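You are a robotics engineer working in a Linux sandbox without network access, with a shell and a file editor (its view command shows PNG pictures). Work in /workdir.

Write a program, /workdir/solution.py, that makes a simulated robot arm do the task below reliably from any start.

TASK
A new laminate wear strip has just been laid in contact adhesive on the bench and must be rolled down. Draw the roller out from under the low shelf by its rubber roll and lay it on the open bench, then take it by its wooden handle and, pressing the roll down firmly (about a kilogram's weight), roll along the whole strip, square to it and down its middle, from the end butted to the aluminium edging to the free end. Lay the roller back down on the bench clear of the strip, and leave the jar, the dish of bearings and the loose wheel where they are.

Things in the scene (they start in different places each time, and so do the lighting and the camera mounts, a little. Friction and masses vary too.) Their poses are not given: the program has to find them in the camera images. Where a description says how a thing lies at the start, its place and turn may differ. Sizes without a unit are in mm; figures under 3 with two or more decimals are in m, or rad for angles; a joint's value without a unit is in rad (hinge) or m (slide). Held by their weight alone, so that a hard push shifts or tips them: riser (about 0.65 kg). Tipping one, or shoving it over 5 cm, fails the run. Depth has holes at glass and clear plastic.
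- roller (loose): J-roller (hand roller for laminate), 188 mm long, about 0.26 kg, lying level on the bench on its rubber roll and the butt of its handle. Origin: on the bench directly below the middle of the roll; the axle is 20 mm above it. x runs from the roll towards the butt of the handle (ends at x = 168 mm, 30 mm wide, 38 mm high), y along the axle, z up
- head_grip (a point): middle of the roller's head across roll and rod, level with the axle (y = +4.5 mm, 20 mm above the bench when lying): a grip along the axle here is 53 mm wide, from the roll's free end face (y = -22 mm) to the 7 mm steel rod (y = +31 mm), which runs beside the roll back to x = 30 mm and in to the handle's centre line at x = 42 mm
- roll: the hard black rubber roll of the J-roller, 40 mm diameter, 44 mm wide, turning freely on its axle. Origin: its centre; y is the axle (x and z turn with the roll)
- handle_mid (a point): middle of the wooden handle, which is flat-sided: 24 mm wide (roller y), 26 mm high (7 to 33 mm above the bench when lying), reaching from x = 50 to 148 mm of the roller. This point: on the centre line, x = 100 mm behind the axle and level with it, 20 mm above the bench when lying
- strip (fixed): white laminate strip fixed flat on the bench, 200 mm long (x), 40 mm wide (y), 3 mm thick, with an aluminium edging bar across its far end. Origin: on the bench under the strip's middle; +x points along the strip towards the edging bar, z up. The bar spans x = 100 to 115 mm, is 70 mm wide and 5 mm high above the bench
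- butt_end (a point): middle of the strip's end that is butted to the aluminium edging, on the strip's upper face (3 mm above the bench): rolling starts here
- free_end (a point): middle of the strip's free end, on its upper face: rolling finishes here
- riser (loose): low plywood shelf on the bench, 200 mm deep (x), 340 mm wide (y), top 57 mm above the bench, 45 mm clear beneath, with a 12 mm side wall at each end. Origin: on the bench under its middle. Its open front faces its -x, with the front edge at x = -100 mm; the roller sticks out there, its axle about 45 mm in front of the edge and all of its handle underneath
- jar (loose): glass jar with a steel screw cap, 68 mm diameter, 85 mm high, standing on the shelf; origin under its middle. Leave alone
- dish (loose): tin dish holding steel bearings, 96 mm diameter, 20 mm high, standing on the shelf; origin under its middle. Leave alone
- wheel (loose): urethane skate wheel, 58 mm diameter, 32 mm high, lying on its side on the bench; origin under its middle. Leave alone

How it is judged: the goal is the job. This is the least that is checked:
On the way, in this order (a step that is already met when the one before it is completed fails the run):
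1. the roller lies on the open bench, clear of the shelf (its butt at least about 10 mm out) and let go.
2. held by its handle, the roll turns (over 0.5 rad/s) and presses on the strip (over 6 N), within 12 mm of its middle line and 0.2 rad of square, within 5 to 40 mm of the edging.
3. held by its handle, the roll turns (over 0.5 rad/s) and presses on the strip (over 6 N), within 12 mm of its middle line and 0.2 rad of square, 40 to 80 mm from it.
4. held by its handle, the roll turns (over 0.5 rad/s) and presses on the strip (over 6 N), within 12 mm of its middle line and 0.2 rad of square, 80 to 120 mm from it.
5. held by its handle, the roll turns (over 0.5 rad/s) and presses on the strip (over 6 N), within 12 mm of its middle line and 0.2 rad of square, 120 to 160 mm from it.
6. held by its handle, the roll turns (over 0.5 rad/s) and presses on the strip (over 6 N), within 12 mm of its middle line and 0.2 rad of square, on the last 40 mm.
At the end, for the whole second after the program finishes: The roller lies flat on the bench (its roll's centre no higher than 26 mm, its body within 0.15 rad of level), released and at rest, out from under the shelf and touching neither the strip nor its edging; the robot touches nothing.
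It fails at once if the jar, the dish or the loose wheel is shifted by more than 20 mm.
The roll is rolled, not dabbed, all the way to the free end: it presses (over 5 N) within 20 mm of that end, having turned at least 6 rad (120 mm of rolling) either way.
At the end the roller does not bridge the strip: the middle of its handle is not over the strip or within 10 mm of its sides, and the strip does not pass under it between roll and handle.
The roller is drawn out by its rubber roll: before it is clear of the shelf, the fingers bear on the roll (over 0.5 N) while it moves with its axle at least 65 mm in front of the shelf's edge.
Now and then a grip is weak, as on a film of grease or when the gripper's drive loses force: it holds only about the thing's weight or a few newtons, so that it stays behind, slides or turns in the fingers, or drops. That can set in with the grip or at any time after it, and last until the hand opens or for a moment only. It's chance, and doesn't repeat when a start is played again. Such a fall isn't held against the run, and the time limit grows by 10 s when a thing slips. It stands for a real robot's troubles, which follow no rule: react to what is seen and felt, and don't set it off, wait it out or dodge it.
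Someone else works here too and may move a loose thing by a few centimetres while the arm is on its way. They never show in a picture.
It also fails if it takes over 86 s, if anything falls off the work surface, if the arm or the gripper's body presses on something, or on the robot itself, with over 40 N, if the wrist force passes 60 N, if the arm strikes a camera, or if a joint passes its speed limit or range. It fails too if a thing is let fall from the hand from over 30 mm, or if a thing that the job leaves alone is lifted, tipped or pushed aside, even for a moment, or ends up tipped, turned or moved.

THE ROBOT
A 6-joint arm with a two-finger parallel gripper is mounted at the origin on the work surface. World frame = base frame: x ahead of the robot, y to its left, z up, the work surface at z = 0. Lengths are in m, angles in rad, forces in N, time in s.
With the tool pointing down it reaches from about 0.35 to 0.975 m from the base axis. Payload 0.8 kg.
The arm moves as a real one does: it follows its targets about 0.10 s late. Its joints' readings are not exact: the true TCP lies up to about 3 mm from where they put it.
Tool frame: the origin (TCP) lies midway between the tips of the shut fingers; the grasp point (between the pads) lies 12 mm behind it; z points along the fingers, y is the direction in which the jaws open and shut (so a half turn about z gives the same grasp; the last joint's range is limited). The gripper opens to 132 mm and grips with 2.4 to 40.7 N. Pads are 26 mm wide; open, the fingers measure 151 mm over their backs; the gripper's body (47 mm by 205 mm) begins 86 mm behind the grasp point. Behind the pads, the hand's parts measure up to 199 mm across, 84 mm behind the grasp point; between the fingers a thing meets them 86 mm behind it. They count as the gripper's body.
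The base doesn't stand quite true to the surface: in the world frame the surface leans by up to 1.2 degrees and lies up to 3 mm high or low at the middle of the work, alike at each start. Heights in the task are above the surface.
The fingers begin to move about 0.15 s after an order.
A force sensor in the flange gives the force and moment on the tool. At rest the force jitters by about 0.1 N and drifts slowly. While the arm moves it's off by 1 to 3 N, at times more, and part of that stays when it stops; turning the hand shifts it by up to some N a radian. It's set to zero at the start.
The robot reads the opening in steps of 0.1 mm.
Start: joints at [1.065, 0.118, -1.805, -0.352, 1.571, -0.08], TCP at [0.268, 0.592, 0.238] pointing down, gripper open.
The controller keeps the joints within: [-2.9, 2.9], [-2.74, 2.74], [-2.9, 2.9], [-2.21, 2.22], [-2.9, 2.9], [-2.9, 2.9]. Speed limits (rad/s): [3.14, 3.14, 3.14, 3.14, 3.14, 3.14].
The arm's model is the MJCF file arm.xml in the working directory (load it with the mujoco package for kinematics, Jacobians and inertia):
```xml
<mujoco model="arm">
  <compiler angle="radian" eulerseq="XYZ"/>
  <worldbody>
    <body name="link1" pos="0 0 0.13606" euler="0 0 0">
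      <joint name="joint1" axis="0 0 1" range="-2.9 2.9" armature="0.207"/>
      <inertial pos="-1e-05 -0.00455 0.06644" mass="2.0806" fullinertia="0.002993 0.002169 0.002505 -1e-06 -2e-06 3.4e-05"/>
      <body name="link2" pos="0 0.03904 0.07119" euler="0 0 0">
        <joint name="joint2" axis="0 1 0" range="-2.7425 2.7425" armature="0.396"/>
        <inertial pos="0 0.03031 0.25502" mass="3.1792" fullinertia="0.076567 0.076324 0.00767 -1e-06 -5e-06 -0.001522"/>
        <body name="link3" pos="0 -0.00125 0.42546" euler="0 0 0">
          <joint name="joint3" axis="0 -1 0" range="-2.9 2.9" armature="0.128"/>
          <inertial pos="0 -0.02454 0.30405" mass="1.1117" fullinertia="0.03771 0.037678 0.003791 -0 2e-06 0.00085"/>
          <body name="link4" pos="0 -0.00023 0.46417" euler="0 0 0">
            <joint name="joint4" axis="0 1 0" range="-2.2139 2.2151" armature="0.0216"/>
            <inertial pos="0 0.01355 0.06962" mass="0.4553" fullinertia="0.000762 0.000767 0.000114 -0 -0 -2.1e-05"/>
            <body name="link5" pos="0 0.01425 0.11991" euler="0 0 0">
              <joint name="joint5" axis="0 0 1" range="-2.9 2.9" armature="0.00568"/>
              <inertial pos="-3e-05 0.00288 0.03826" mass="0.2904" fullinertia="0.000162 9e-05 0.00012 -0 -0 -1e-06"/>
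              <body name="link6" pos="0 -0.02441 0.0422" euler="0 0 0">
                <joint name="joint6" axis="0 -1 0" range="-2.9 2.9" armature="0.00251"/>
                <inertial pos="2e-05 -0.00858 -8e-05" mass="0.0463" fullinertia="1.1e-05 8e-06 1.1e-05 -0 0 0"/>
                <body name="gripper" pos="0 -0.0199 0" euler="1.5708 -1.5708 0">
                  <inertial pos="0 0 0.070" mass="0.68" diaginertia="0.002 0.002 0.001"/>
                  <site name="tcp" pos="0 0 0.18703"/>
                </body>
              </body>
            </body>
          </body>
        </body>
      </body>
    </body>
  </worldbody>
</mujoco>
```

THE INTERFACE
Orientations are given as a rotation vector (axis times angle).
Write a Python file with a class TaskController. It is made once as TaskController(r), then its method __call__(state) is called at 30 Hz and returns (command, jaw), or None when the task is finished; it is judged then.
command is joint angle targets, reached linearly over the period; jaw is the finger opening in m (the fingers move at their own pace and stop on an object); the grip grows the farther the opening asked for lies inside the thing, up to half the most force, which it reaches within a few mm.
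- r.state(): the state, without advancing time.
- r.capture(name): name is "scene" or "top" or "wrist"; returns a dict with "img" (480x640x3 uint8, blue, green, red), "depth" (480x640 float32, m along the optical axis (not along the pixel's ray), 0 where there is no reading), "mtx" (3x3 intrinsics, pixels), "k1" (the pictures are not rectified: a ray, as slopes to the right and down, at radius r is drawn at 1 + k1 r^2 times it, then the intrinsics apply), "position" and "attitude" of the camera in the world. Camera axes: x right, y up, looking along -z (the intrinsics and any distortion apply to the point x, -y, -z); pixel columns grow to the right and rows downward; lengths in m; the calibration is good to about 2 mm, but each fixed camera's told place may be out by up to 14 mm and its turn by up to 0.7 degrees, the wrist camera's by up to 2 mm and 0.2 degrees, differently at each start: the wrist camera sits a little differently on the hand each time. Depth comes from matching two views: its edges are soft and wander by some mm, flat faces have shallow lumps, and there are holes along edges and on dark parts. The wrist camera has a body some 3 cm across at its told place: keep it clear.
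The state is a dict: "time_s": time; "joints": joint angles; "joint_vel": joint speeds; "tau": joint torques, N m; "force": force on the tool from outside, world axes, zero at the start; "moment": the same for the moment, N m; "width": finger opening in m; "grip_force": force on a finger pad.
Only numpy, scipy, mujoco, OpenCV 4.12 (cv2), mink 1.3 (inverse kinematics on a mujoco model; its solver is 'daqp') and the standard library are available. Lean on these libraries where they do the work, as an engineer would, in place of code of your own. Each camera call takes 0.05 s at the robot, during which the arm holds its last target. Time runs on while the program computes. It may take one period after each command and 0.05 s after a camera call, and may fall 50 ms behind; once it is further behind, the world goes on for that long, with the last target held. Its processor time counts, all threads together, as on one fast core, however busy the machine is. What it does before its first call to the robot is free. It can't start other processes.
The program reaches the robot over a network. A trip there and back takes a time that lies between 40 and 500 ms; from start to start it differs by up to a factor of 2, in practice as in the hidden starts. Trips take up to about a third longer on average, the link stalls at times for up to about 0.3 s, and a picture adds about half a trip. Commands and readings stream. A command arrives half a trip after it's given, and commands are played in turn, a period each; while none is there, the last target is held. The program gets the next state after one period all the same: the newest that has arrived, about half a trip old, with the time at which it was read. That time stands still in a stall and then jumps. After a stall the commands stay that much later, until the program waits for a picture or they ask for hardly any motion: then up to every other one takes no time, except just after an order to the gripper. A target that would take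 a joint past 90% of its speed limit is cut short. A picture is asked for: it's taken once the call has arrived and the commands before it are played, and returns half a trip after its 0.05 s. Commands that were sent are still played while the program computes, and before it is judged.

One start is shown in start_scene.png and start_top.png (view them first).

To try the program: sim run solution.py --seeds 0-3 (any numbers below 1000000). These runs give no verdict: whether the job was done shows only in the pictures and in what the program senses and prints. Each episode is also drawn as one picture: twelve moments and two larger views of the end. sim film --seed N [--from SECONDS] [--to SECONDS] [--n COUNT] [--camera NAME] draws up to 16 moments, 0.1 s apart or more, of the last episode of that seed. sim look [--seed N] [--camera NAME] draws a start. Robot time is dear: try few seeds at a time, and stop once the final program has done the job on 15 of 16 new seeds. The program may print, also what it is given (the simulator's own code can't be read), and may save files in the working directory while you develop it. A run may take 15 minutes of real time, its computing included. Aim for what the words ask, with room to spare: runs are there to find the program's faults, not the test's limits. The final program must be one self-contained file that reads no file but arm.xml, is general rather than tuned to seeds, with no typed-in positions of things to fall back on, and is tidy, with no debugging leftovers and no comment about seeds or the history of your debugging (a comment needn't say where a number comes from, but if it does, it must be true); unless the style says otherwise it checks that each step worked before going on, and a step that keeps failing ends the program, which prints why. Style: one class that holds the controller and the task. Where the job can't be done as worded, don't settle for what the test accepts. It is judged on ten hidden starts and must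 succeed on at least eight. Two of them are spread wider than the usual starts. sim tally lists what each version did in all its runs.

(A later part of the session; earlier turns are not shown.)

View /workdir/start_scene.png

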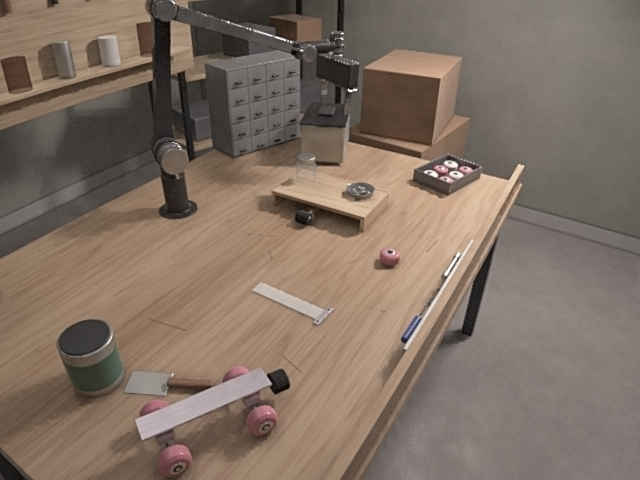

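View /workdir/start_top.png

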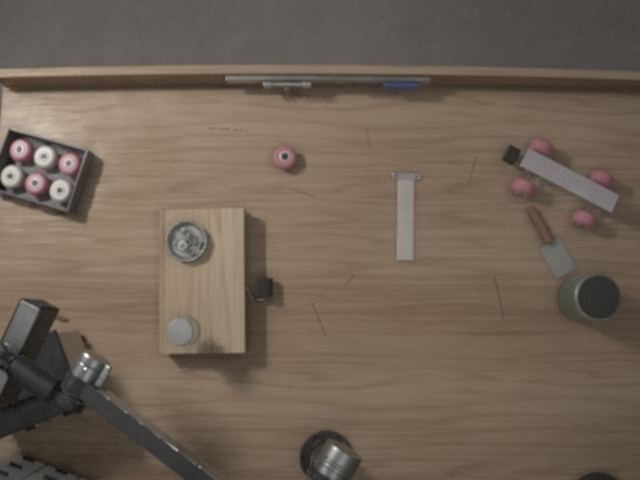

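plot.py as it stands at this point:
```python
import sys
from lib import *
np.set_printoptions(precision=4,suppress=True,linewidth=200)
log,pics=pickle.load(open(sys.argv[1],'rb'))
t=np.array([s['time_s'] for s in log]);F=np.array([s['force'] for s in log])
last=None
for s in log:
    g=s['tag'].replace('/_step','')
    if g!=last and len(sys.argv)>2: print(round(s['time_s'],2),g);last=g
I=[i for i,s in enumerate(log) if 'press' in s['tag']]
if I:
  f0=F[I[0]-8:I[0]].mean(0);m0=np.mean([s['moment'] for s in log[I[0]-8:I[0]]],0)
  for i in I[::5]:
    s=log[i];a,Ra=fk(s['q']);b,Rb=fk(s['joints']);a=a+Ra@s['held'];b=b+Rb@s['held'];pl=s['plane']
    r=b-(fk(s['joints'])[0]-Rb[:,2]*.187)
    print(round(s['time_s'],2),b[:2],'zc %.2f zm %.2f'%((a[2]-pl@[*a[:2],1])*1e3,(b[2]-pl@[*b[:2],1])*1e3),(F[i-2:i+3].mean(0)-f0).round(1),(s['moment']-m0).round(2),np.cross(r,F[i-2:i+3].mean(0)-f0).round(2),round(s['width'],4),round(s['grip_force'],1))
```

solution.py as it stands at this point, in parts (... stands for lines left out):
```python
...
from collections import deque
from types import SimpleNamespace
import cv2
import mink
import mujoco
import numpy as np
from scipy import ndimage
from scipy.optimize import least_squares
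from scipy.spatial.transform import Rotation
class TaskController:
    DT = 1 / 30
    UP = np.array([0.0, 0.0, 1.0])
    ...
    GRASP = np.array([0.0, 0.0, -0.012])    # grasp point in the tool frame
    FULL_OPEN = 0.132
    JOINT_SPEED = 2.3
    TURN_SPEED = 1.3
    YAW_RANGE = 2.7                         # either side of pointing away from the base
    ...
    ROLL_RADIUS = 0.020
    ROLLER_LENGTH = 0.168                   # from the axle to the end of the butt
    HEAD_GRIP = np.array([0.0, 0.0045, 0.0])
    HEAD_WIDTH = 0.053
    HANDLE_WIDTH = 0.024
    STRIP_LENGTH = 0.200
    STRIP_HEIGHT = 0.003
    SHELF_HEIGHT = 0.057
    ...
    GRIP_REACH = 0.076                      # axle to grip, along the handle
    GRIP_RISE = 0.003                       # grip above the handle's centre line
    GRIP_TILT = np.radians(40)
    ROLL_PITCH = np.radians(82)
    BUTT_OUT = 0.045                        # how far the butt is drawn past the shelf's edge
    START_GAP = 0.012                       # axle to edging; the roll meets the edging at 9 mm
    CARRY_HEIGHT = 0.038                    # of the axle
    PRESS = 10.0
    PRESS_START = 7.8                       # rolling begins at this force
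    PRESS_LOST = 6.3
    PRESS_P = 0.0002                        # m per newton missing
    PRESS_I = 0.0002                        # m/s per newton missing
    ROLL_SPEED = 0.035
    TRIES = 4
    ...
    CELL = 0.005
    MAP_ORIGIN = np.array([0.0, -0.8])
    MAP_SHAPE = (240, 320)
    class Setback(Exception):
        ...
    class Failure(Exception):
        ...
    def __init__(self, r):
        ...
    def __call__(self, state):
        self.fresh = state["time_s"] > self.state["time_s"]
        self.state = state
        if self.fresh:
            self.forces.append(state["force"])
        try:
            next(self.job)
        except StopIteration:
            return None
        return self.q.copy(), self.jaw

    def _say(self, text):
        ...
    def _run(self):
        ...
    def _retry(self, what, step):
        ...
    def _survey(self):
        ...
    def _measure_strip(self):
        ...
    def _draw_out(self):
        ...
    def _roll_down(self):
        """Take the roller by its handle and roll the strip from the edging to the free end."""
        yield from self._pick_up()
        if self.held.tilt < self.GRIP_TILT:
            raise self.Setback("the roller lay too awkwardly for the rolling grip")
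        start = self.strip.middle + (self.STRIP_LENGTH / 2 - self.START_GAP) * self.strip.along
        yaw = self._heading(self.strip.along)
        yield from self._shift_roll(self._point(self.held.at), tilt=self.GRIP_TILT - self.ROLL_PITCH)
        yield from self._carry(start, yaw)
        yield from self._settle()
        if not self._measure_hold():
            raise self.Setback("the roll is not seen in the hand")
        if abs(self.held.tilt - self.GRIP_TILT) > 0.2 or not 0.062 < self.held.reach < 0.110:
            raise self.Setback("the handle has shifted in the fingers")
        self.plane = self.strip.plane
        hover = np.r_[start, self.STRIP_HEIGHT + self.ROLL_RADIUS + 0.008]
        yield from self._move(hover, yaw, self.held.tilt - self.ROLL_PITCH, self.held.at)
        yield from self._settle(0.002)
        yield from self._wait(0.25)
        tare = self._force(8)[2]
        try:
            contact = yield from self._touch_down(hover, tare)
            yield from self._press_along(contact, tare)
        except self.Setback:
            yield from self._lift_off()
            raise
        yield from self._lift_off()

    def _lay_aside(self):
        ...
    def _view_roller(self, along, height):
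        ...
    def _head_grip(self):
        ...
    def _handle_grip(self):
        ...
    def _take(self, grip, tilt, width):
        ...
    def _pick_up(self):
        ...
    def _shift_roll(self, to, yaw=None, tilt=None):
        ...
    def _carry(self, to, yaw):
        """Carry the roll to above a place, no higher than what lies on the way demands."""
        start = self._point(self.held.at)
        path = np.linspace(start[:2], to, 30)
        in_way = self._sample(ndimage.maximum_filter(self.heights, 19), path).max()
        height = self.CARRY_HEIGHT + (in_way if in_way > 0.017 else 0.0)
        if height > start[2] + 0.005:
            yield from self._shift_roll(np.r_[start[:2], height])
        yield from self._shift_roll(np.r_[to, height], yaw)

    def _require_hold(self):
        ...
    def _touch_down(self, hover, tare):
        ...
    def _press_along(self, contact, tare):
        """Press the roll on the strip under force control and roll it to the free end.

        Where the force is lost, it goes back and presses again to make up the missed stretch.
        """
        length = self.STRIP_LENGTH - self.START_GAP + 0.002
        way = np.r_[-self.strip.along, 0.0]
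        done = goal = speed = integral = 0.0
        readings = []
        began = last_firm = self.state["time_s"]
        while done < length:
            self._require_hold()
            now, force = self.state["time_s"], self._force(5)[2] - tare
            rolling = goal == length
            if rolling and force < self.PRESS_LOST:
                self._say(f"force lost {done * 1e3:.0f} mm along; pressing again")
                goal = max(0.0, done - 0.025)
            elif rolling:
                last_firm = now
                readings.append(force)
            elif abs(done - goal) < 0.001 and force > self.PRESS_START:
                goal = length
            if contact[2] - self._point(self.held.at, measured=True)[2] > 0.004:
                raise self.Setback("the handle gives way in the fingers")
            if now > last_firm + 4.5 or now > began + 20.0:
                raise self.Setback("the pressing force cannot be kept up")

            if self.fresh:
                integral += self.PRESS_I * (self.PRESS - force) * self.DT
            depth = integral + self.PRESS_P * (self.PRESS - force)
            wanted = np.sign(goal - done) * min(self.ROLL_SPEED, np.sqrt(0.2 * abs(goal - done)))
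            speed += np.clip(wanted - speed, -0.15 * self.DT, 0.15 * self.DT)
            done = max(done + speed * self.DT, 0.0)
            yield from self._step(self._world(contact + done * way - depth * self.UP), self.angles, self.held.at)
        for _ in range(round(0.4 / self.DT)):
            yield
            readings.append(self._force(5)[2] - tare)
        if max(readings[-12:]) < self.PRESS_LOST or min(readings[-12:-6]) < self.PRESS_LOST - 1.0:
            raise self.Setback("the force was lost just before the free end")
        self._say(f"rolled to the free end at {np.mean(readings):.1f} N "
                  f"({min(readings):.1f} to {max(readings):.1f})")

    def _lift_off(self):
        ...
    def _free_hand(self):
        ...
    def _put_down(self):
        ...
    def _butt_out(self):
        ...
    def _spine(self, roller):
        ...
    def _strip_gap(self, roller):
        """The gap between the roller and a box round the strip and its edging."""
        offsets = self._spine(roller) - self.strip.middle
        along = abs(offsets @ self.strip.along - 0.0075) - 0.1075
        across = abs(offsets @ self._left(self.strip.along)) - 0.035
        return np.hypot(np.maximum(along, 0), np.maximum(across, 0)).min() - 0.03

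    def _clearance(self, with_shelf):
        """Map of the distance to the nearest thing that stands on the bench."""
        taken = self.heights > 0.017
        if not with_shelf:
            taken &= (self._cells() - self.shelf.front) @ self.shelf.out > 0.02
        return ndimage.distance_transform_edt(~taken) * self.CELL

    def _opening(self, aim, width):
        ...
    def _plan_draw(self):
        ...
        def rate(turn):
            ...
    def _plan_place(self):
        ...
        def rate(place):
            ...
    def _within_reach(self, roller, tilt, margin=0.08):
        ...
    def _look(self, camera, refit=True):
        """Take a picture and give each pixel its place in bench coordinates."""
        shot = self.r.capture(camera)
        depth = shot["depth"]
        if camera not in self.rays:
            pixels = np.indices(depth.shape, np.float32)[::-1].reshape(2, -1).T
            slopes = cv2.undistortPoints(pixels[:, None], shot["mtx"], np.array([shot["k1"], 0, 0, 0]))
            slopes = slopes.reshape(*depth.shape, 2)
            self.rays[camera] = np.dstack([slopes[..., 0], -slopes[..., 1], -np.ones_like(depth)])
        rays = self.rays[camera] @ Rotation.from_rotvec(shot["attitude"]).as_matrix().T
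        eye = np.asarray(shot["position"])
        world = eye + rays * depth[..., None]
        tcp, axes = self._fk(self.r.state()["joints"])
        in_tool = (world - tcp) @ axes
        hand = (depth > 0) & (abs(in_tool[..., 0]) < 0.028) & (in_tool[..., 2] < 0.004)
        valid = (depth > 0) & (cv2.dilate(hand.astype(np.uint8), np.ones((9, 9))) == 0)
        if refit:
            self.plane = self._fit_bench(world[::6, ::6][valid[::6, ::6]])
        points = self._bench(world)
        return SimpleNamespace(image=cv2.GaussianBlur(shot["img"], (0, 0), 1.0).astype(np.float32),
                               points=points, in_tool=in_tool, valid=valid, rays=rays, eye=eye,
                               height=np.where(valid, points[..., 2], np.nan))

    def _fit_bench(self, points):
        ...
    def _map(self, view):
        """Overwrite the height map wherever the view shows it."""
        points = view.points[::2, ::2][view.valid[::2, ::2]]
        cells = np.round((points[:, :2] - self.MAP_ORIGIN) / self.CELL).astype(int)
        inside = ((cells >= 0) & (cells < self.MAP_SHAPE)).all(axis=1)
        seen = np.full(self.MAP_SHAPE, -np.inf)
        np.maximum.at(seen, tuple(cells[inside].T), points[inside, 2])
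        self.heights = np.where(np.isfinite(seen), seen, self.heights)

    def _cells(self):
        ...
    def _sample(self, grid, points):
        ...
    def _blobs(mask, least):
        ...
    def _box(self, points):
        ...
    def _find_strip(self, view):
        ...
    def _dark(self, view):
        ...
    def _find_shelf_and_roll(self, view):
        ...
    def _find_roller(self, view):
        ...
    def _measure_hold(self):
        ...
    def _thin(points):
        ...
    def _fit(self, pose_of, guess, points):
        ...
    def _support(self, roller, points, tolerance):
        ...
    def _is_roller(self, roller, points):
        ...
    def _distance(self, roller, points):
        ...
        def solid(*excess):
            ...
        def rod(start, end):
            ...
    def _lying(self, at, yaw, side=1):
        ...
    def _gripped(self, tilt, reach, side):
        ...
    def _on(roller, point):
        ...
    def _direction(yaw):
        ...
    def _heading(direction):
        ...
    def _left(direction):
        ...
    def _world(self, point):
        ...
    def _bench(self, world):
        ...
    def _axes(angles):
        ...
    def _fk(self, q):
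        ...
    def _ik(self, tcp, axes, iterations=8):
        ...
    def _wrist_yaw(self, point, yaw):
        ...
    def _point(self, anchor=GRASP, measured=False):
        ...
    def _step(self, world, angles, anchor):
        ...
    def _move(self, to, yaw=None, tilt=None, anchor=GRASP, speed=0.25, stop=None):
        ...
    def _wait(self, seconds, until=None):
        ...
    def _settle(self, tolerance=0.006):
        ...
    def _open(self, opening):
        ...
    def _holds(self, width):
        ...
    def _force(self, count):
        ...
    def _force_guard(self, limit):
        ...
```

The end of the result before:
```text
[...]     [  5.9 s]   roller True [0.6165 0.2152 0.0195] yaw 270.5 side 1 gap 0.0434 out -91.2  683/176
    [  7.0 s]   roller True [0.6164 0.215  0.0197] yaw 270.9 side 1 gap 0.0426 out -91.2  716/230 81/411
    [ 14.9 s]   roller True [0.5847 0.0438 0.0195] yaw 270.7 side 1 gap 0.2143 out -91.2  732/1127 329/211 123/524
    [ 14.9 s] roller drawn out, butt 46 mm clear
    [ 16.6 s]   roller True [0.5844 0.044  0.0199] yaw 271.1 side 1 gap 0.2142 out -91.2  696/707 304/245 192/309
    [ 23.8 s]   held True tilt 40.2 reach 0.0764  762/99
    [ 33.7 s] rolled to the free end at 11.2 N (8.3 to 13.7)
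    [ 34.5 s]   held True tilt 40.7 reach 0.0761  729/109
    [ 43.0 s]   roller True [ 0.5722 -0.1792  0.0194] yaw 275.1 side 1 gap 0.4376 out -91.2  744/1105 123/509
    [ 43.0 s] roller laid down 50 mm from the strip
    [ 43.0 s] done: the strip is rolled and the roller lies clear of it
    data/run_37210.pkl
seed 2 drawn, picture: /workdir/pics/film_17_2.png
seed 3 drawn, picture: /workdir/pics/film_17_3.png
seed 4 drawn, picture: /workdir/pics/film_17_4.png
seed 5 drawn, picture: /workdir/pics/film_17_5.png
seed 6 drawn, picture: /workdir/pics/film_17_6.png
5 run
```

```bash
cd /workdir; cat > replay.py <<'E'
import sys,pickle,numpy as np,cv2,importlib
import solution as S
class R:
    def __init__(s,log,pics): s.p=pics;s.i=-1;s.s0=log[0]
    def state(s): return dict(s.s0,joints=s.p[s.i]['q']) if s.i>=0 else s.s0
    def capture(s,n): s.i+=1; return s.p[s.i]
def upto(f):
    log,pics=pickle.load(open(f,'rb'));r=R(log,pics);c=S.TaskController(r)
    def no(*a,**k): return; yield
    c._move=no;c._settle=no
    list(c._survey());list(c._measure_strip())
    c._find_roller(c._look('wrist'));c._find_roller(c._look('wrist'))
    return c
if __name__=='__main__':
  out=[]
  for f in sys.argv[1:]:
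    c=upto(f);t=c._plan_draw();print(t,(c.roller.at[:2]-c.shelf.front)@c._left(c.shelf.out),c._opening(c._head_grip(),.053))
    im=cv2.applyColorMap(np.clip((c.heights+.01)/.08*255,0,255).astype('u1'),cv2.COLORMAP_TURBO);im[c._clearance(False)==0]=255
    im=cv2.resize(im,None,fx=3,fy=3,interpolation=0)
    px=lambda p:tuple(int(v) for v in ((p-c.MAP_ORIGIN)/c.CELL*3)[::-1])
    cv2.line(im,px(c.roller.at[:2]),px(c.roller.at[:2]+t),(0,0,0),2)
    out.append(im[::-1,::-1])
  cv2.imwrite('m.png',np.vstack([np.hstack(out[:2]),np.hstack(out[2:4])]))
E
python replay.py data/run_86898.pkl data/run_557.pkl data/run_37210.pkl data/run_65943.pkl; python plot.py data/run_44988.pkl | cut -c1-75;python plot.py data/run_37210.pkl | cut -c1-75
```

View /workdir/m.png

View /workdir/pics/film_17_6.png

```text
[ 0.06926161 -0.18449468] -0.01659474727540557 0.118
[-0.09249667 -0.15109897] -0.07189998552282782 0.118
[-0.03185143 -0.17021952] 0.03621953233936105 0.118
[-0.00503638 -0.17160933] 0.03726431116266087 0.118
26.35 [ 0.6234 -0.2942] zc 19.37 zm 21.05 [-0.3  0.2  1.2] [ 0.11  0.21 -0.
26.37 [ 0.6235 -0.2942] zc 19.34 zm 21.04 [-0.4  0.2  2.7] [ 0.13  0.24 -0.
26.69 [ 0.6247 -0.2945] zc 20.04 zm 20.96 [-0.4 -0.4  5.5] [ 0.26  0.65 -0.
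26.86 [ 0.6243 -0.2944] zc 19.94 zm 20.95 [-0.  -0.3  5.7] [ 0.26  0.5  -0.
27.02 [ 0.6236 -0.2942] zc 19.96 zm 20.93 [0.1 0.1 6.3] [ 0.29  0.65 -0.07]
27.2 [ 0.6236 -0.2942] zc 19.93 zm 20.93 [ 0.2 -0.2  6.4] [ 0.29  0.66 -0.0
27.37 [ 0.6236 -0.2942] zc 19.89 zm 20.93 [0.  0.1 6.5] [ 0.29  0.66 -0.05]
27.52 [ 0.6236 -0.2942] zc 19.76 zm 20.93 [ 0.1 -0.2  6.4] [ 0.28  0.66 -0.
27.7 [ 0.6236 -0.2942] zc 19.70 zm 20.93 [ 0.1 -0.2  6.5] [ 0.29  0.67 -0.0
27.87 [ 0.6236 -0.2942] zc 19.63 zm 20.93 [0.3 0.1 6.5] [ 0.29  0.66 -0.06]
28.02 [ 0.6236 -0.2942] zc 19.54 zm 20.93 [0.2 0.2 6.5] [ 0.29  0.66 -0.07]
28.2 [ 0.6236 -0.2942] zc 19.45 zm 20.93 [0.3 0.  6.5] [ 0.29  0.66 -0.06] 
28.36 [ 0.6236 -0.2942] zc 19.39 zm 20.93 [-0.   0.1  6.4] [ 0.28  0.66 -0.
28.52 [ 0.6236 -0.2942] zc 19.33 zm 20.93 [ 0.2 -0.2  6.5] [ 0.29  0.66 -0.
28.68 [ 0.6236 -0.2942] zc 19.23 zm 20.93 [0.4 0.  6.6] [ 0.28  0.66 -0.07]
28.87 [ 0.6236 -0.2942] zc 19.20 zm 20.93 [ 0.4 -0.   6.6] [ 0.29  0.66 -0.
29.02 [ 0.6236 -0.2942] zc 19.10 zm 20.93 [0.3 0.1 6.6] [ 0.29  0.66 -0.06]
29.18 [ 0.6236 -0.2942] zc 19.03 zm 20.93 [ 0.4 -0.1  6.6] [ 0.28  0.66 -0.
29.36 [ 0.6236 -0.2942] zc 18.93 zm 20.93 [ 0.3 -0.1  6.6] [ 0.28  0.66 -0.
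29.53 [ 0.6236 -0.2942] zc 18.86 zm 20.93 [ 0.2 -0.1  6.6] [ 0.29  0.66 -0.
29.69 [ 0.6236 -0.2942] zc 18.80 zm 20.93 [ 0.2 -0.1  6.7] [ 0.29  0.67 -0.
29.85 [ 0.6236 -0.2942] zc 18.76 zm 20.92 [ 0.2 -0.   7.2] [ 0.3   0.69 -0.
30.02 [ 0.6232 -0.2941] zc 19.34 zm 20.79 [ 0.6 -0.3 12. ] [ 0.56  1.38 -0.
30.2 [ 0.619  -0.2928] zc 20.10 zm 20.81 [ 1.   0.2 13. ] [ 0.47  1.33 -0.0
30.37 [ 0.613  -0.2911] zc 20.11 zm 20.84 [ 1.3  0.2 12.3] [ 0.45  1.29 -0.
30.52 [ 0.6077 -0.2896] zc 20.14 zm 20.86 [ 1.  -0.1 12. ] [ 0.47  1.29 -0.
30.63 [ 0.604  -0.2885] zc 20.18 zm 20.88 [ 0.3 -0.1 12.3] [ 0.46  1.28 -0.
30.63 [ 0.604  -0.2885] zc 20.18 zm 20.88 [ 0.6 -0.  12.3] [ 0.46  1.28 -0.
31.02 [ 0.598  -0.2868] zc 20.34 zm 20.91 [ 1.4 -0.1 12.2] [ 0.44  1.23 -0.
31.19 [ 0.5926 -0.2852] zc 20.40 zm 20.93 [ 1.1 -0.1 11.9] [ 0.46  1.26 -0.
31.36 [ 0.5869 -0.2835] zc 20.50 zm 20.95 [ 1.4 -0.1 12.3] [ 0.46  1.27 -0.
31.53 [ 0.581  -0.2818] zc 20.62 zm 20.98 [ 1.1  0.1 11.7] [ 0.46  1.26 -0.
31.69 [ 0.5756 -0.2803] zc 20.67 zm 21.00 [ 1.1 -0.1 12.1] [ 0.45  1.25 -0.
31.87 [ 0.5696 -0.2785] zc 20.74 zm 21.03 [ 1.2  0.1 11.7] [ 0.45  1.24 -0.
32.02 [ 0.5643 -0.277 ] zc 20.81 zm 21.05 [ 0.7  0.3 11.5] [ 0.45  1.23 -0.
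32.2 [ 0.5583 -0.2753] zc 20.86 zm 21.08 [ 1.1  0.3 11.7] [ 0.43  1.22 -0.0
32.37 [ 0.5527 -0.2736] zc 21.02 zm 21.11 [ 1.2  0.2 11.7] [ 0.43  1.21 -0.
32.48 [ 0.5491 -0.2726] zc 21.07 zm 21.13 [ 0.6  0.1 11.8] [ 0.43  1.2  -0.
32.7 [ 0.5414 -0.2704] zc 21.12 zm 21.16 [ 0.8  0.1 11.5] [ 0.42  1.19 -0.0
32.87 [ 0.5357 -0.2687] zc 21.20 zm 21.19 [ 0.7  0.2 11.2] [ 0.43  1.19 -0.
33.02 [ 0.5304 -0.2672] zc 21.21 zm 21.21 [ 0.8  0.1 11.3] [ 0.42  1.18 -0.
33.2 [ 0.5244 -0.2654] zc 21.24 zm 21.24 [ 0.9 -0.3 10.9] [ 0.42  1.17 -0.0
33.36 [ 0.5191 -0.2639] zc 21.31 zm 21.26 [ 1.1  0.3 11. ] [ 0.42  1.16 -0.
33.53 [ 0.5132 -0.2622] zc 21.41 zm 21.29 [ 0.7  0.3 11.2] [ 0.41  1.16 -0.
33.69 [ 0.5078 -0.2606] zc 21.49 zm 21.31 [ 0.8 -0.1 11.2] [ 0.42  1.15 -0.
33.86 [ 0.5022 -0.259 ] zc 21.53 zm 21.34 [ 0.7 -0.1 10.8] [ 0.41  1.14 -0.
34.03 [ 0.4962 -0.2573] zc 21.46 zm 21.37 [ 1.5  0.2 10.7] [ 0.41  1.13 -0.
34.19 [ 0.4908 -0.2557] zc 21.64 zm 21.39 [ 1.3 -0.1 10.7] [ 0.41  1.13 -0.
34.36 [ 0.4852 -0.2541] zc 21.68 zm 21.42 [ 1.3  0.3 11.1] [ 0.41  1.12 -0.
34.47 [ 0.4816 -0.253 ] zc 21.71 zm 21.44 [ 1.3  0.2 10.2] [ 0.4   1.11 -0.
34.69 [ 0.4739 -0.2508] zc 21.60 zm 21.47 [ 1.1  0.3 10.1] [ 0.39  1.09 -0.
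34.87 [ 0.4679 -0.2491] zc 21.72 zm 21.50 [ 1.  -0.2 10.5] [ 0.39  1.09 -0.
35.03 [ 0.4624 -0.2475] zc 21.73 zm 21.53 [ 0.6  0.1 10.3] [ 0.38  1.09 -0.
35.2 [ 0.4568 -0.2459] zc 21.71 zm 21.55 [ 1.3  0.3 10.1] [ 0.38  1.09 -0.0
35.36 [ 0.4514 -0.2443] zc 21.81 zm 21.58 [ 0.8  0.2 10.2] [ 0.39  1.07 -0.
35.52 [ 0.4461 -0.2428] zc 21.81 zm 21.60 [ 0.6  0.4 10.1] [ 0.4   1.1  -0.
35.7 [ 0.442  -0.2416] zc 21.81 zm 21.60 [ 0.9  0.4 10.2] [ 0.41  1.17 -0.0
26.6 [ 0.5803 -0.2954] zc 19.26 zm 21.01 [-0.1  0.4  2. ] [ 0.1   0.24 -0.0
26.77 [ 0.5813 -0.2955] zc 19.61 zm 20.94 [0.  0.6 4.6] [ 0.24  0.62 -0.1 ]
26.95 [ 0.5816 -0.2954] zc 19.60 zm 20.96 [-0.1  0.4  4.4] [ 0.13  0.56 -0.
27.12 [ 0.5815 -0.2954] zc 19.52 zm 20.93 [ 0.1 -0.   5.4] [ 0.15  0.57 -0.
27.27 [ 0.5812 -0.2954] zc 19.56 zm 20.92 [ 0.2 -0.2  6.2] [ 0.12  0.64 -0.
27.43 [ 0.5808 -0.2954] zc 19.56 zm 20.89 [0.3 0.1 6.6] [ 0.14  0.71 -0.03]
27.61 [ 0.5807 -0.2954] zc 19.71 zm 20.87 [0.7 0.5 7.9] [ 0.2   0.88 -0.06]
27.77 [ 0.5807 -0.2954] zc 19.75 zm 20.86 [0.3 0.3 8.4] [ 0.19  0.9  -0.07]
27.94 [ 0.5795 -0.2954] zc 20.40 zm 20.73 [ 1.2  0.  12.8] [ 0.33  1.52 -0.
28.12 [ 0.5747 -0.2948] zc 20.84 zm 20.84 [ 1.  -0.1 12.7] [0.13 1.35 0.02]
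28.27 [ 0.5684 -0.2945] zc 20.85 zm 20.80 [ 1.4  0.2 12.2] [ 0.29  1.36 -0.
28.44 [ 0.5626 -0.2941] zc 20.87 zm 20.84 [ 1.4  0.  11.8] [ 0.27  1.33 -0.
28.61 [ 0.557  -0.2937] zc 20.92 zm 20.86 [ 0.9 -0.3 11.7] [ 0.25  1.35 -0.
28.77 [ 0.5513 -0.2933] zc 20.84 zm 20.89 [ 1.2 -0.1 11.5] [ 0.23  1.34 -0.
28.94 [ 0.5455 -0.2929] zc 21.02 zm 20.91 [ 0.7  0.1 11.5] [ 0.25  1.32 -0.
29.11 [ 0.5395 -0.2925] zc 21.04 zm 20.93 [ 0.9 -0.4 11.2] [ 0.23  1.31 -0.
29.28 [ 0.5334 -0.292 ] zc 21.07 zm 20.96 [ 0.8 -0.1 11.4] [ 0.22  1.31 -0.
29.45 [ 0.5275 -0.2916] zc 21.22 zm 20.98 [ 1.  -0.2 11.9] [ 0.21  1.29 -0.
29.61 [ 0.5219 -0.2912] zc 21.26 zm 21.01 [ 1.6  0.  11. ] [ 0.21  1.26 -0.
29.77 [ 0.5159 -0.2908] zc 21.25 zm 21.03 [ 1.1 -0.7 11.4] [ 0.19  1.27 -0.
29.94 [ 0.5101 -0.2904] zc 21.36 zm 21.06 [ 1.   0.4 11.4] [ 0.19  1.26 -0.
30.12 [ 0.5039 -0.29  ] zc 21.35 zm 21.08 [ 0.9  0.  10.6] [ 0.2   1.23 -0.
30.27 [ 0.4983 -0.2896] zc 21.36 zm 21.11 [ 0.9 -0.6 11.1] [0.18 1.22 0.02]
30.45 [ 0.4922 -0.2892] zc 21.48 zm 21.13 [ 0.6 -0.4 11.2] [ 0.18  1.22 -0.
30.62 [ 0.4862 -0.2888] zc 21.51 zm 21.16 [ 0.6 -0.3 10.7] [ 0.19  1.19 -0.
30.78 [ 0.4802 -0.2884] zc 21.44 zm 21.17 [ 1.3 -0.  10.5] [ 0.2  1.2 -0. ]
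30.84 [ 0.4782 -0.2882] zc 21.46 zm 21.18 [ 1.3 -0.1 10.5] [ 0.2   1.2  -0.
31.1 [ 0.4711 -0.2878] zc 21.58 zm 21.21 [ 1.  -0.3 10.6] [ 0.19  1.13 -0.0
31.27 [ 0.4649 -0.2873] zc 21.54 zm 21.23 [ 0.8 -0.2 10.5] [ 0.18  1.17 -0.
31.44 [ 0.459  -0.2869] zc 21.60 zm 21.25 [ 0.6 -0.1 10.5] [ 0.19  1.17 -0.
31.62 [ 0.4528 -0.2865] zc 21.52 zm 21.28 [ 0.7 -0.6  9.8] [ 0.17  1.16 -0.
31.77 [ 0.4472 -0.2861] zc 21.53 zm 21.30 [ 0.5 -0.5 10.2] [ 0.19  1.14 -0.
31.94 [ 0.4414 -0.2857] zc 21.62 zm 21.32 [ 0.5 -0.  10.4] [ 0.18  1.15 -0.
32.12 [ 0.4352 -0.2852] zc 21.77 zm 21.35 [ 0.9 -0.1 10.6] [ 0.15  1.16 -0.
32.28 [ 0.4293 -0.2848] zc 21.62 zm 21.38 [ 0.6 -0.7 10.2] [0.16 1.1  0.  ]
32.45 [ 0.4232 -0.2844] zc 21.78 zm 21.40 [ 1.  -0.1 10.5] [ 0.16  1.13 -0.
32.62 [ 0.4174 -0.284 ] zc 21.69 zm 21.42 [ 0.9 -0.1  9.7] [ 0.15  1.11 -0.
32.76 [ 0.4123 -0.2836] zc 21.61 zm 21.45 [1.1 0.1 9.7] [0.14 1.11 0.01] [ 
32.93 [ 0.4063 -0.2832] zc 21.64 zm 21.47 [1.1 0.2 9.7] [0.16 1.11 0.02] [ 
33.12 [ 0.3998 -0.2827] zc 21.70 zm 21.50 [ 0.9 -0.3  9.7] [0.15 1.09 0.01]
33.27 [ 0.3942 -0.2823] zc 21.68 zm 21.50 [ 0.2 -0.2 10.1] [0.15 1.15 0.02]
33.45 [ 0.3832 -0.2817] zc 21.68 zm 18.45 [-1.9  0.5  8.6] [ 0.34  1.85 -0.
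33.61 [ 0.3834 -0.2818] zc 21.68 zm 18.52 [-2.2  0.7  8.4] [ 0.23  1.52 -0.
```

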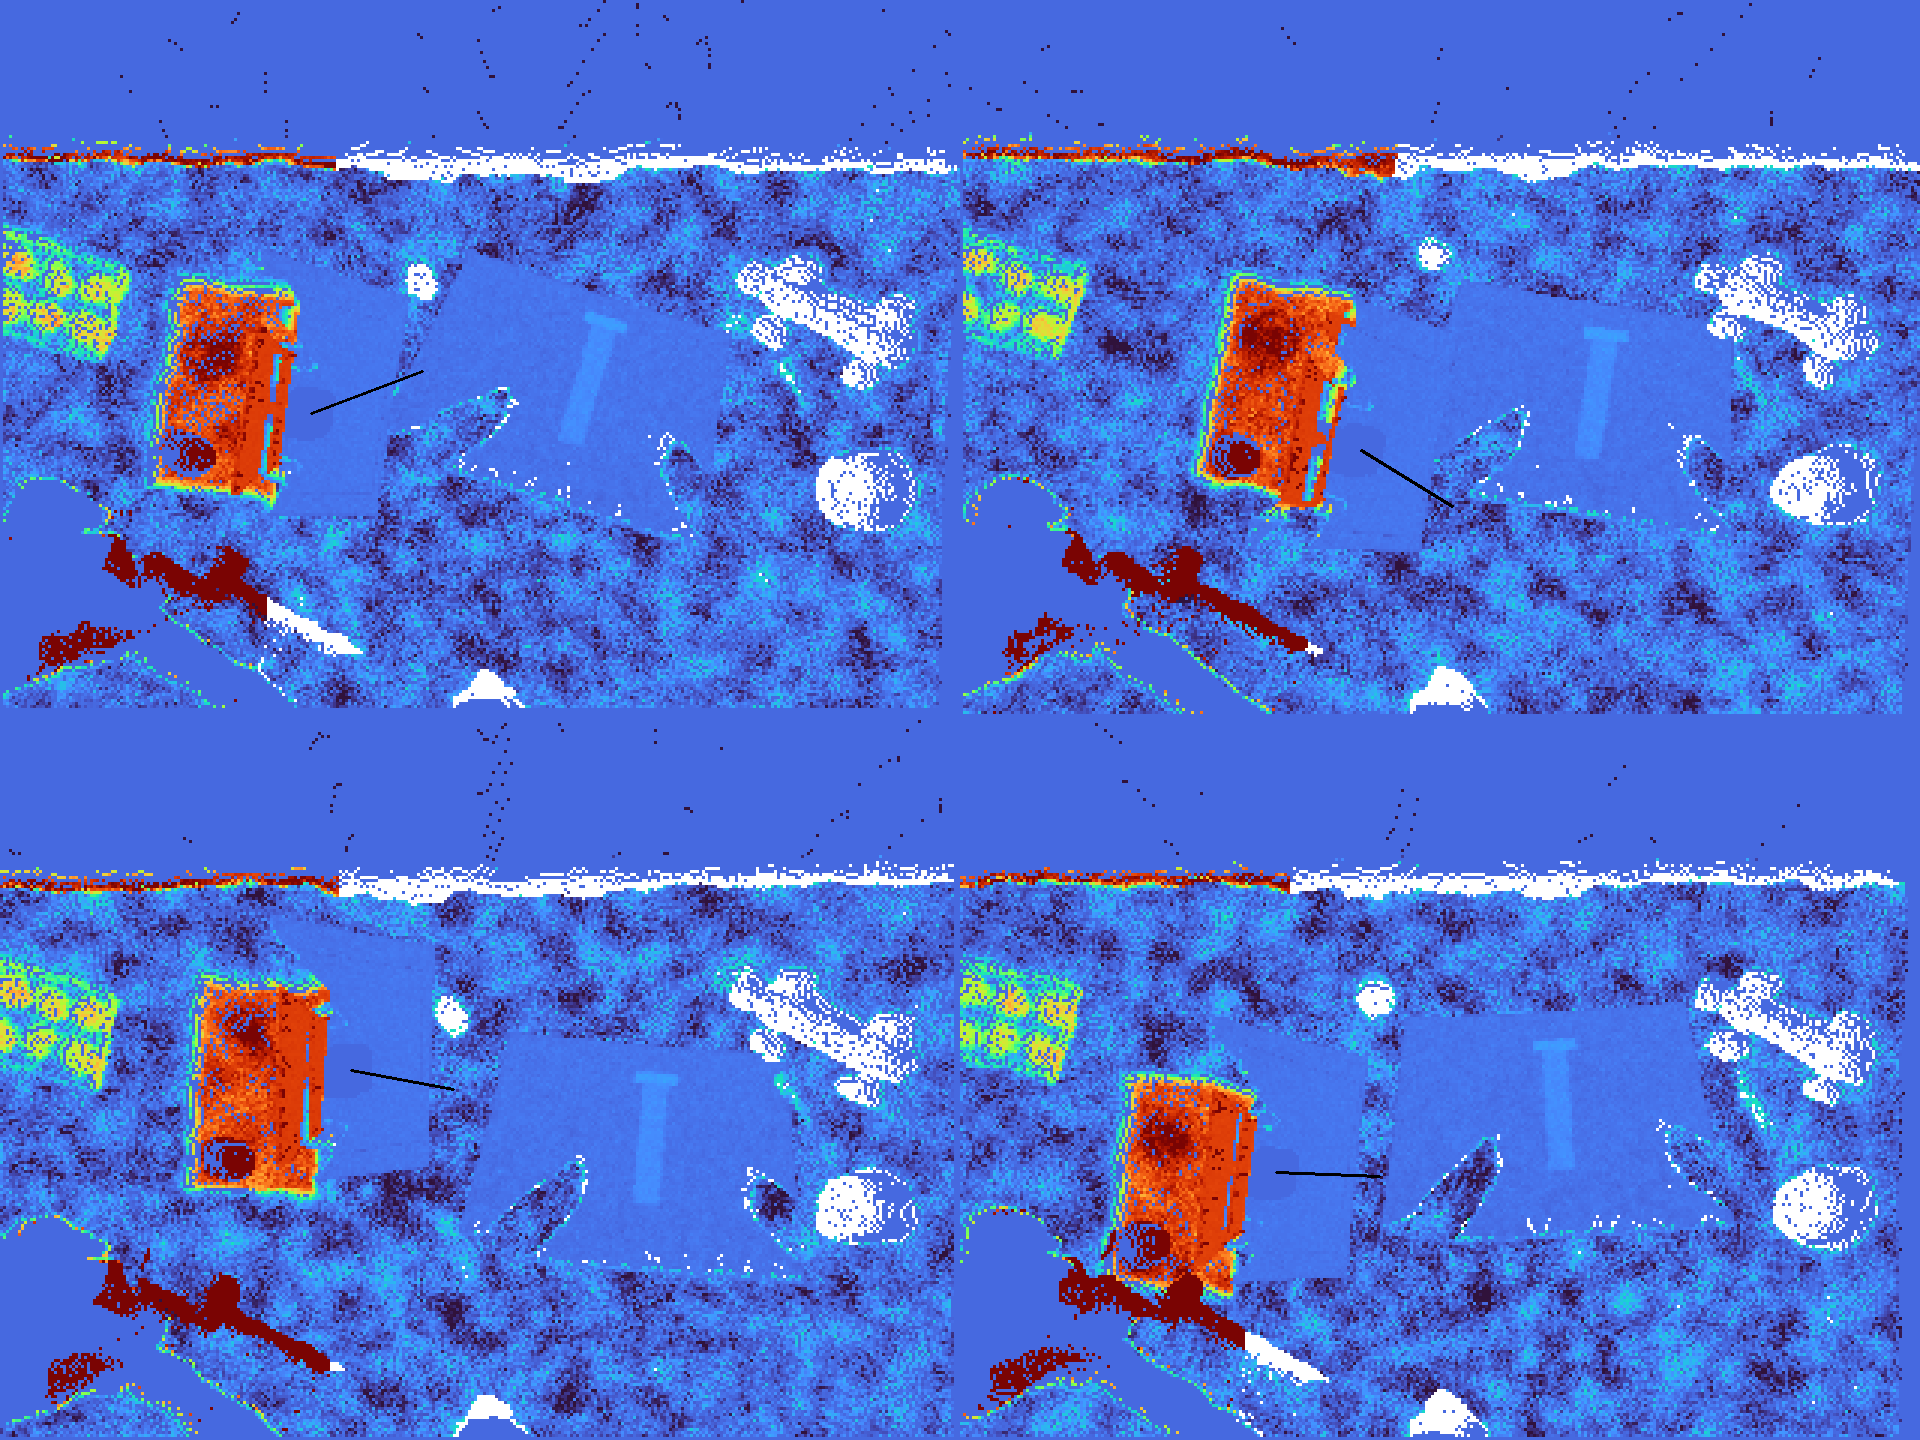

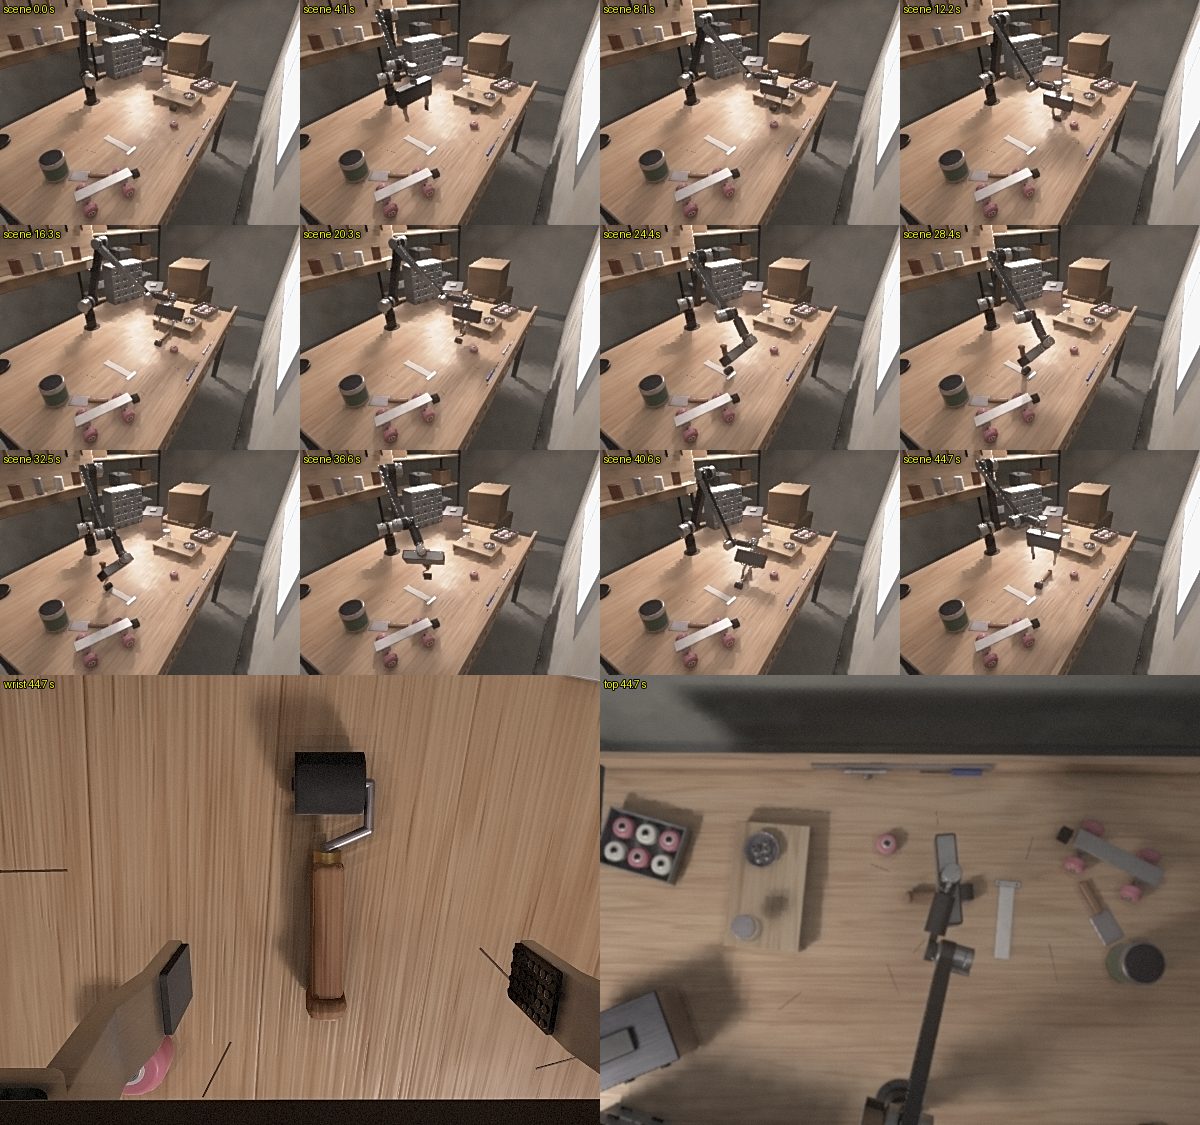

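```bash
cd /workdir; python - <<'E'
s=open('solution.py').read()
def rep(a,b):
    global s
    assert s.count(a)==1,(s.count(a),a)
    s=s.replace(a,b)
rep('''        """Overwrite the height map wherever the view shows it."""
        points = view.points[::2, ::2][view.valid[::2, ::2]]
''','''        """Overwrite the height map wherever the view shows it, leaving out the hand's soft edges."""
        usable = view.valid & (cv2.dilate(view.hand, np.ones((41, 41))) == 0)
        points = view.points[::2, ::2][usable[::2, ::2]]
''')
rep('''        hand = (depth > 0) & (abs(in_tool[..., 0]) < 0.028) & (in_tool[..., 2] < 0.004)
        valid = (depth > 0) & (cv2.dilate(hand.astype(np.uint8), np.ones((9, 9))) == 0)
''','''        hand = ((depth > 0) & (abs(in_tool[..., 0]) < 0.028) & (in_tool[..., 2] < 0.004)).astype(np.uint8)
        valid = (depth > 0) & (cv2.dilate(hand, np.ones((9, 9))) == 0)
''')
rep("valid=valid, rays","valid=valid, hand=hand, rays")
rep('''        taken = self.heights > 0.017
''','''        taken = self._obstacles() > 0
''')
rep('''    def _clearance(self''','''    def _obstacles(self):
        """The height map without the bench, the strip and specks of noise."""
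        raised = self.heights > 0.017
        return self.heights * (raised & (ndimage.uniform_filter(raised.astype(float), 3) > 0.3))

    def _clearance(self''')
rep('''        in_way = self._sample(ndimage.maximum_filter(self.heights, 19), path).max()
        height = self.CARRY_HEIGHT + (in_way if in_way > 0.017 else 0.0)
''','''        height = self.CARRY_HEIGHT + self._sample(ndimage.maximum_filter(self._obstacles(), 21), path).max()
''')
rep("self.START_GAP + 0.002\n","self.START_GAP\n")
rep('''            rolling = goal == length
''','''            sunk = contact[2] - self._point(self.held.at, measured=True)[2]
            rolling = goal == length
''')
rep('''                goal = length
            if contact[2] - self._point(self.held.at, measured=True)[2] > 0.004:
''','''                goal, integral = length, sunk
            if sunk > 0.004:
''')
rep('''            if self.fresh:
                integral += self.PRESS_I * (self.PRESS - force) * self.DT
''','''            # At a standstill the joints stick, so the integral is wound up faster and reset on setting off.
            if self.fresh:
                integral += (1 if rolling else 3) * self.PRESS_I * (self.PRESS - force) * self.DT
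''')
rep('''        for _ in range(round(0.4 / self.DT)):
            yield
            readings.append(self._force(5)[2] - tare)
        if max(readings[-12:]) < self.PRESS_LOST or min(readings[-12:-6]) < self.PRESS_LOST - 1.0:
            raise self.Setback("the force was lost just before the free end")
''','')
rep('''        while done < length:
''','''        while (self._point(self.held.at, measured=True) - contact) @ way < length - 0.004 or done < length:
''')
rep("done = max(done + speed * self.DT, 0.0)","done = np.clip(done + speed * self.DT, 0.0, length)")
open('solution.py','w').write(s)
E
sed -n '/def _press_along/,/def _lift_off/p' solution.py
```

```text
    def _press_along(self, contact, tare):
        """Press the roll on the strip under force control and roll it to the free end.

        Where the force is lost, it goes back and presses again to make up the missed stretch.
        """
        length = self.STRIP_LENGTH - self.START_GAP
        way = np.r_[-self.strip.along, 0.0]
        done = goal = speed = integral = 0.0
        readings = []
        began = last_firm = self.state["time_s"]
        while (self._point(self.held.at, measured=True) - contact) @ way < length - 0.004 or done < length:
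            self._require_hold()
            now, force = self.state["time_s"], self._force(5)[2] - tare
            sunk = contact[2] - self._point(self.held.at, measured=True)[2]
            rolling = goal == length
            if rolling and force < self.PRESS_LOST:
                self._say(f"force lost {done * 1e3:.0f} mm along; pressing again")
                goal = max(0.0, done - 0.025)
            elif rolling:
                last_firm = now
                readings.append(force)
            elif abs(done - goal) < 0.001 and force > self.PRESS_START:
                goal, integral = length, sunk
            if sunk > 0.004:
                raise self.Setback("the handle gives way in the fingers")
            if now > last_firm + 4.5 or now > began + 20.0:
                raise self.Setback("the pressing force cannot be kept up")

            # At a standstill the joints stick, so the integral is wound up faster and reset on setting off.
            if self.fresh:
                integral += (1 if rolling else 3) * self.PRESS_I * (self.PRESS - force) * self.DT
            depth = integral + self.PRESS_P * (self.PRESS - force)
            wanted = np.sign(goal - done) * min(self.ROLL_SPEED, np.sqrt(0.2 * abs(goal - done)))
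            speed += np.clip(wanted - speed, -0.15 * self.DT, 0.15 * self.DT)
            done = np.clip(done + speed * self.DT, 0.0, length)
            yield from self._step(self._world(contact + done * way - depth * self.UP), self.angles, self.held.at)
        self._say(f"rolled to the free end at {np.mean(readings):.1f} N "
                  f"({min(readings):.1f} to {max(readings):.1f})")

    def _lift_off(self):
```

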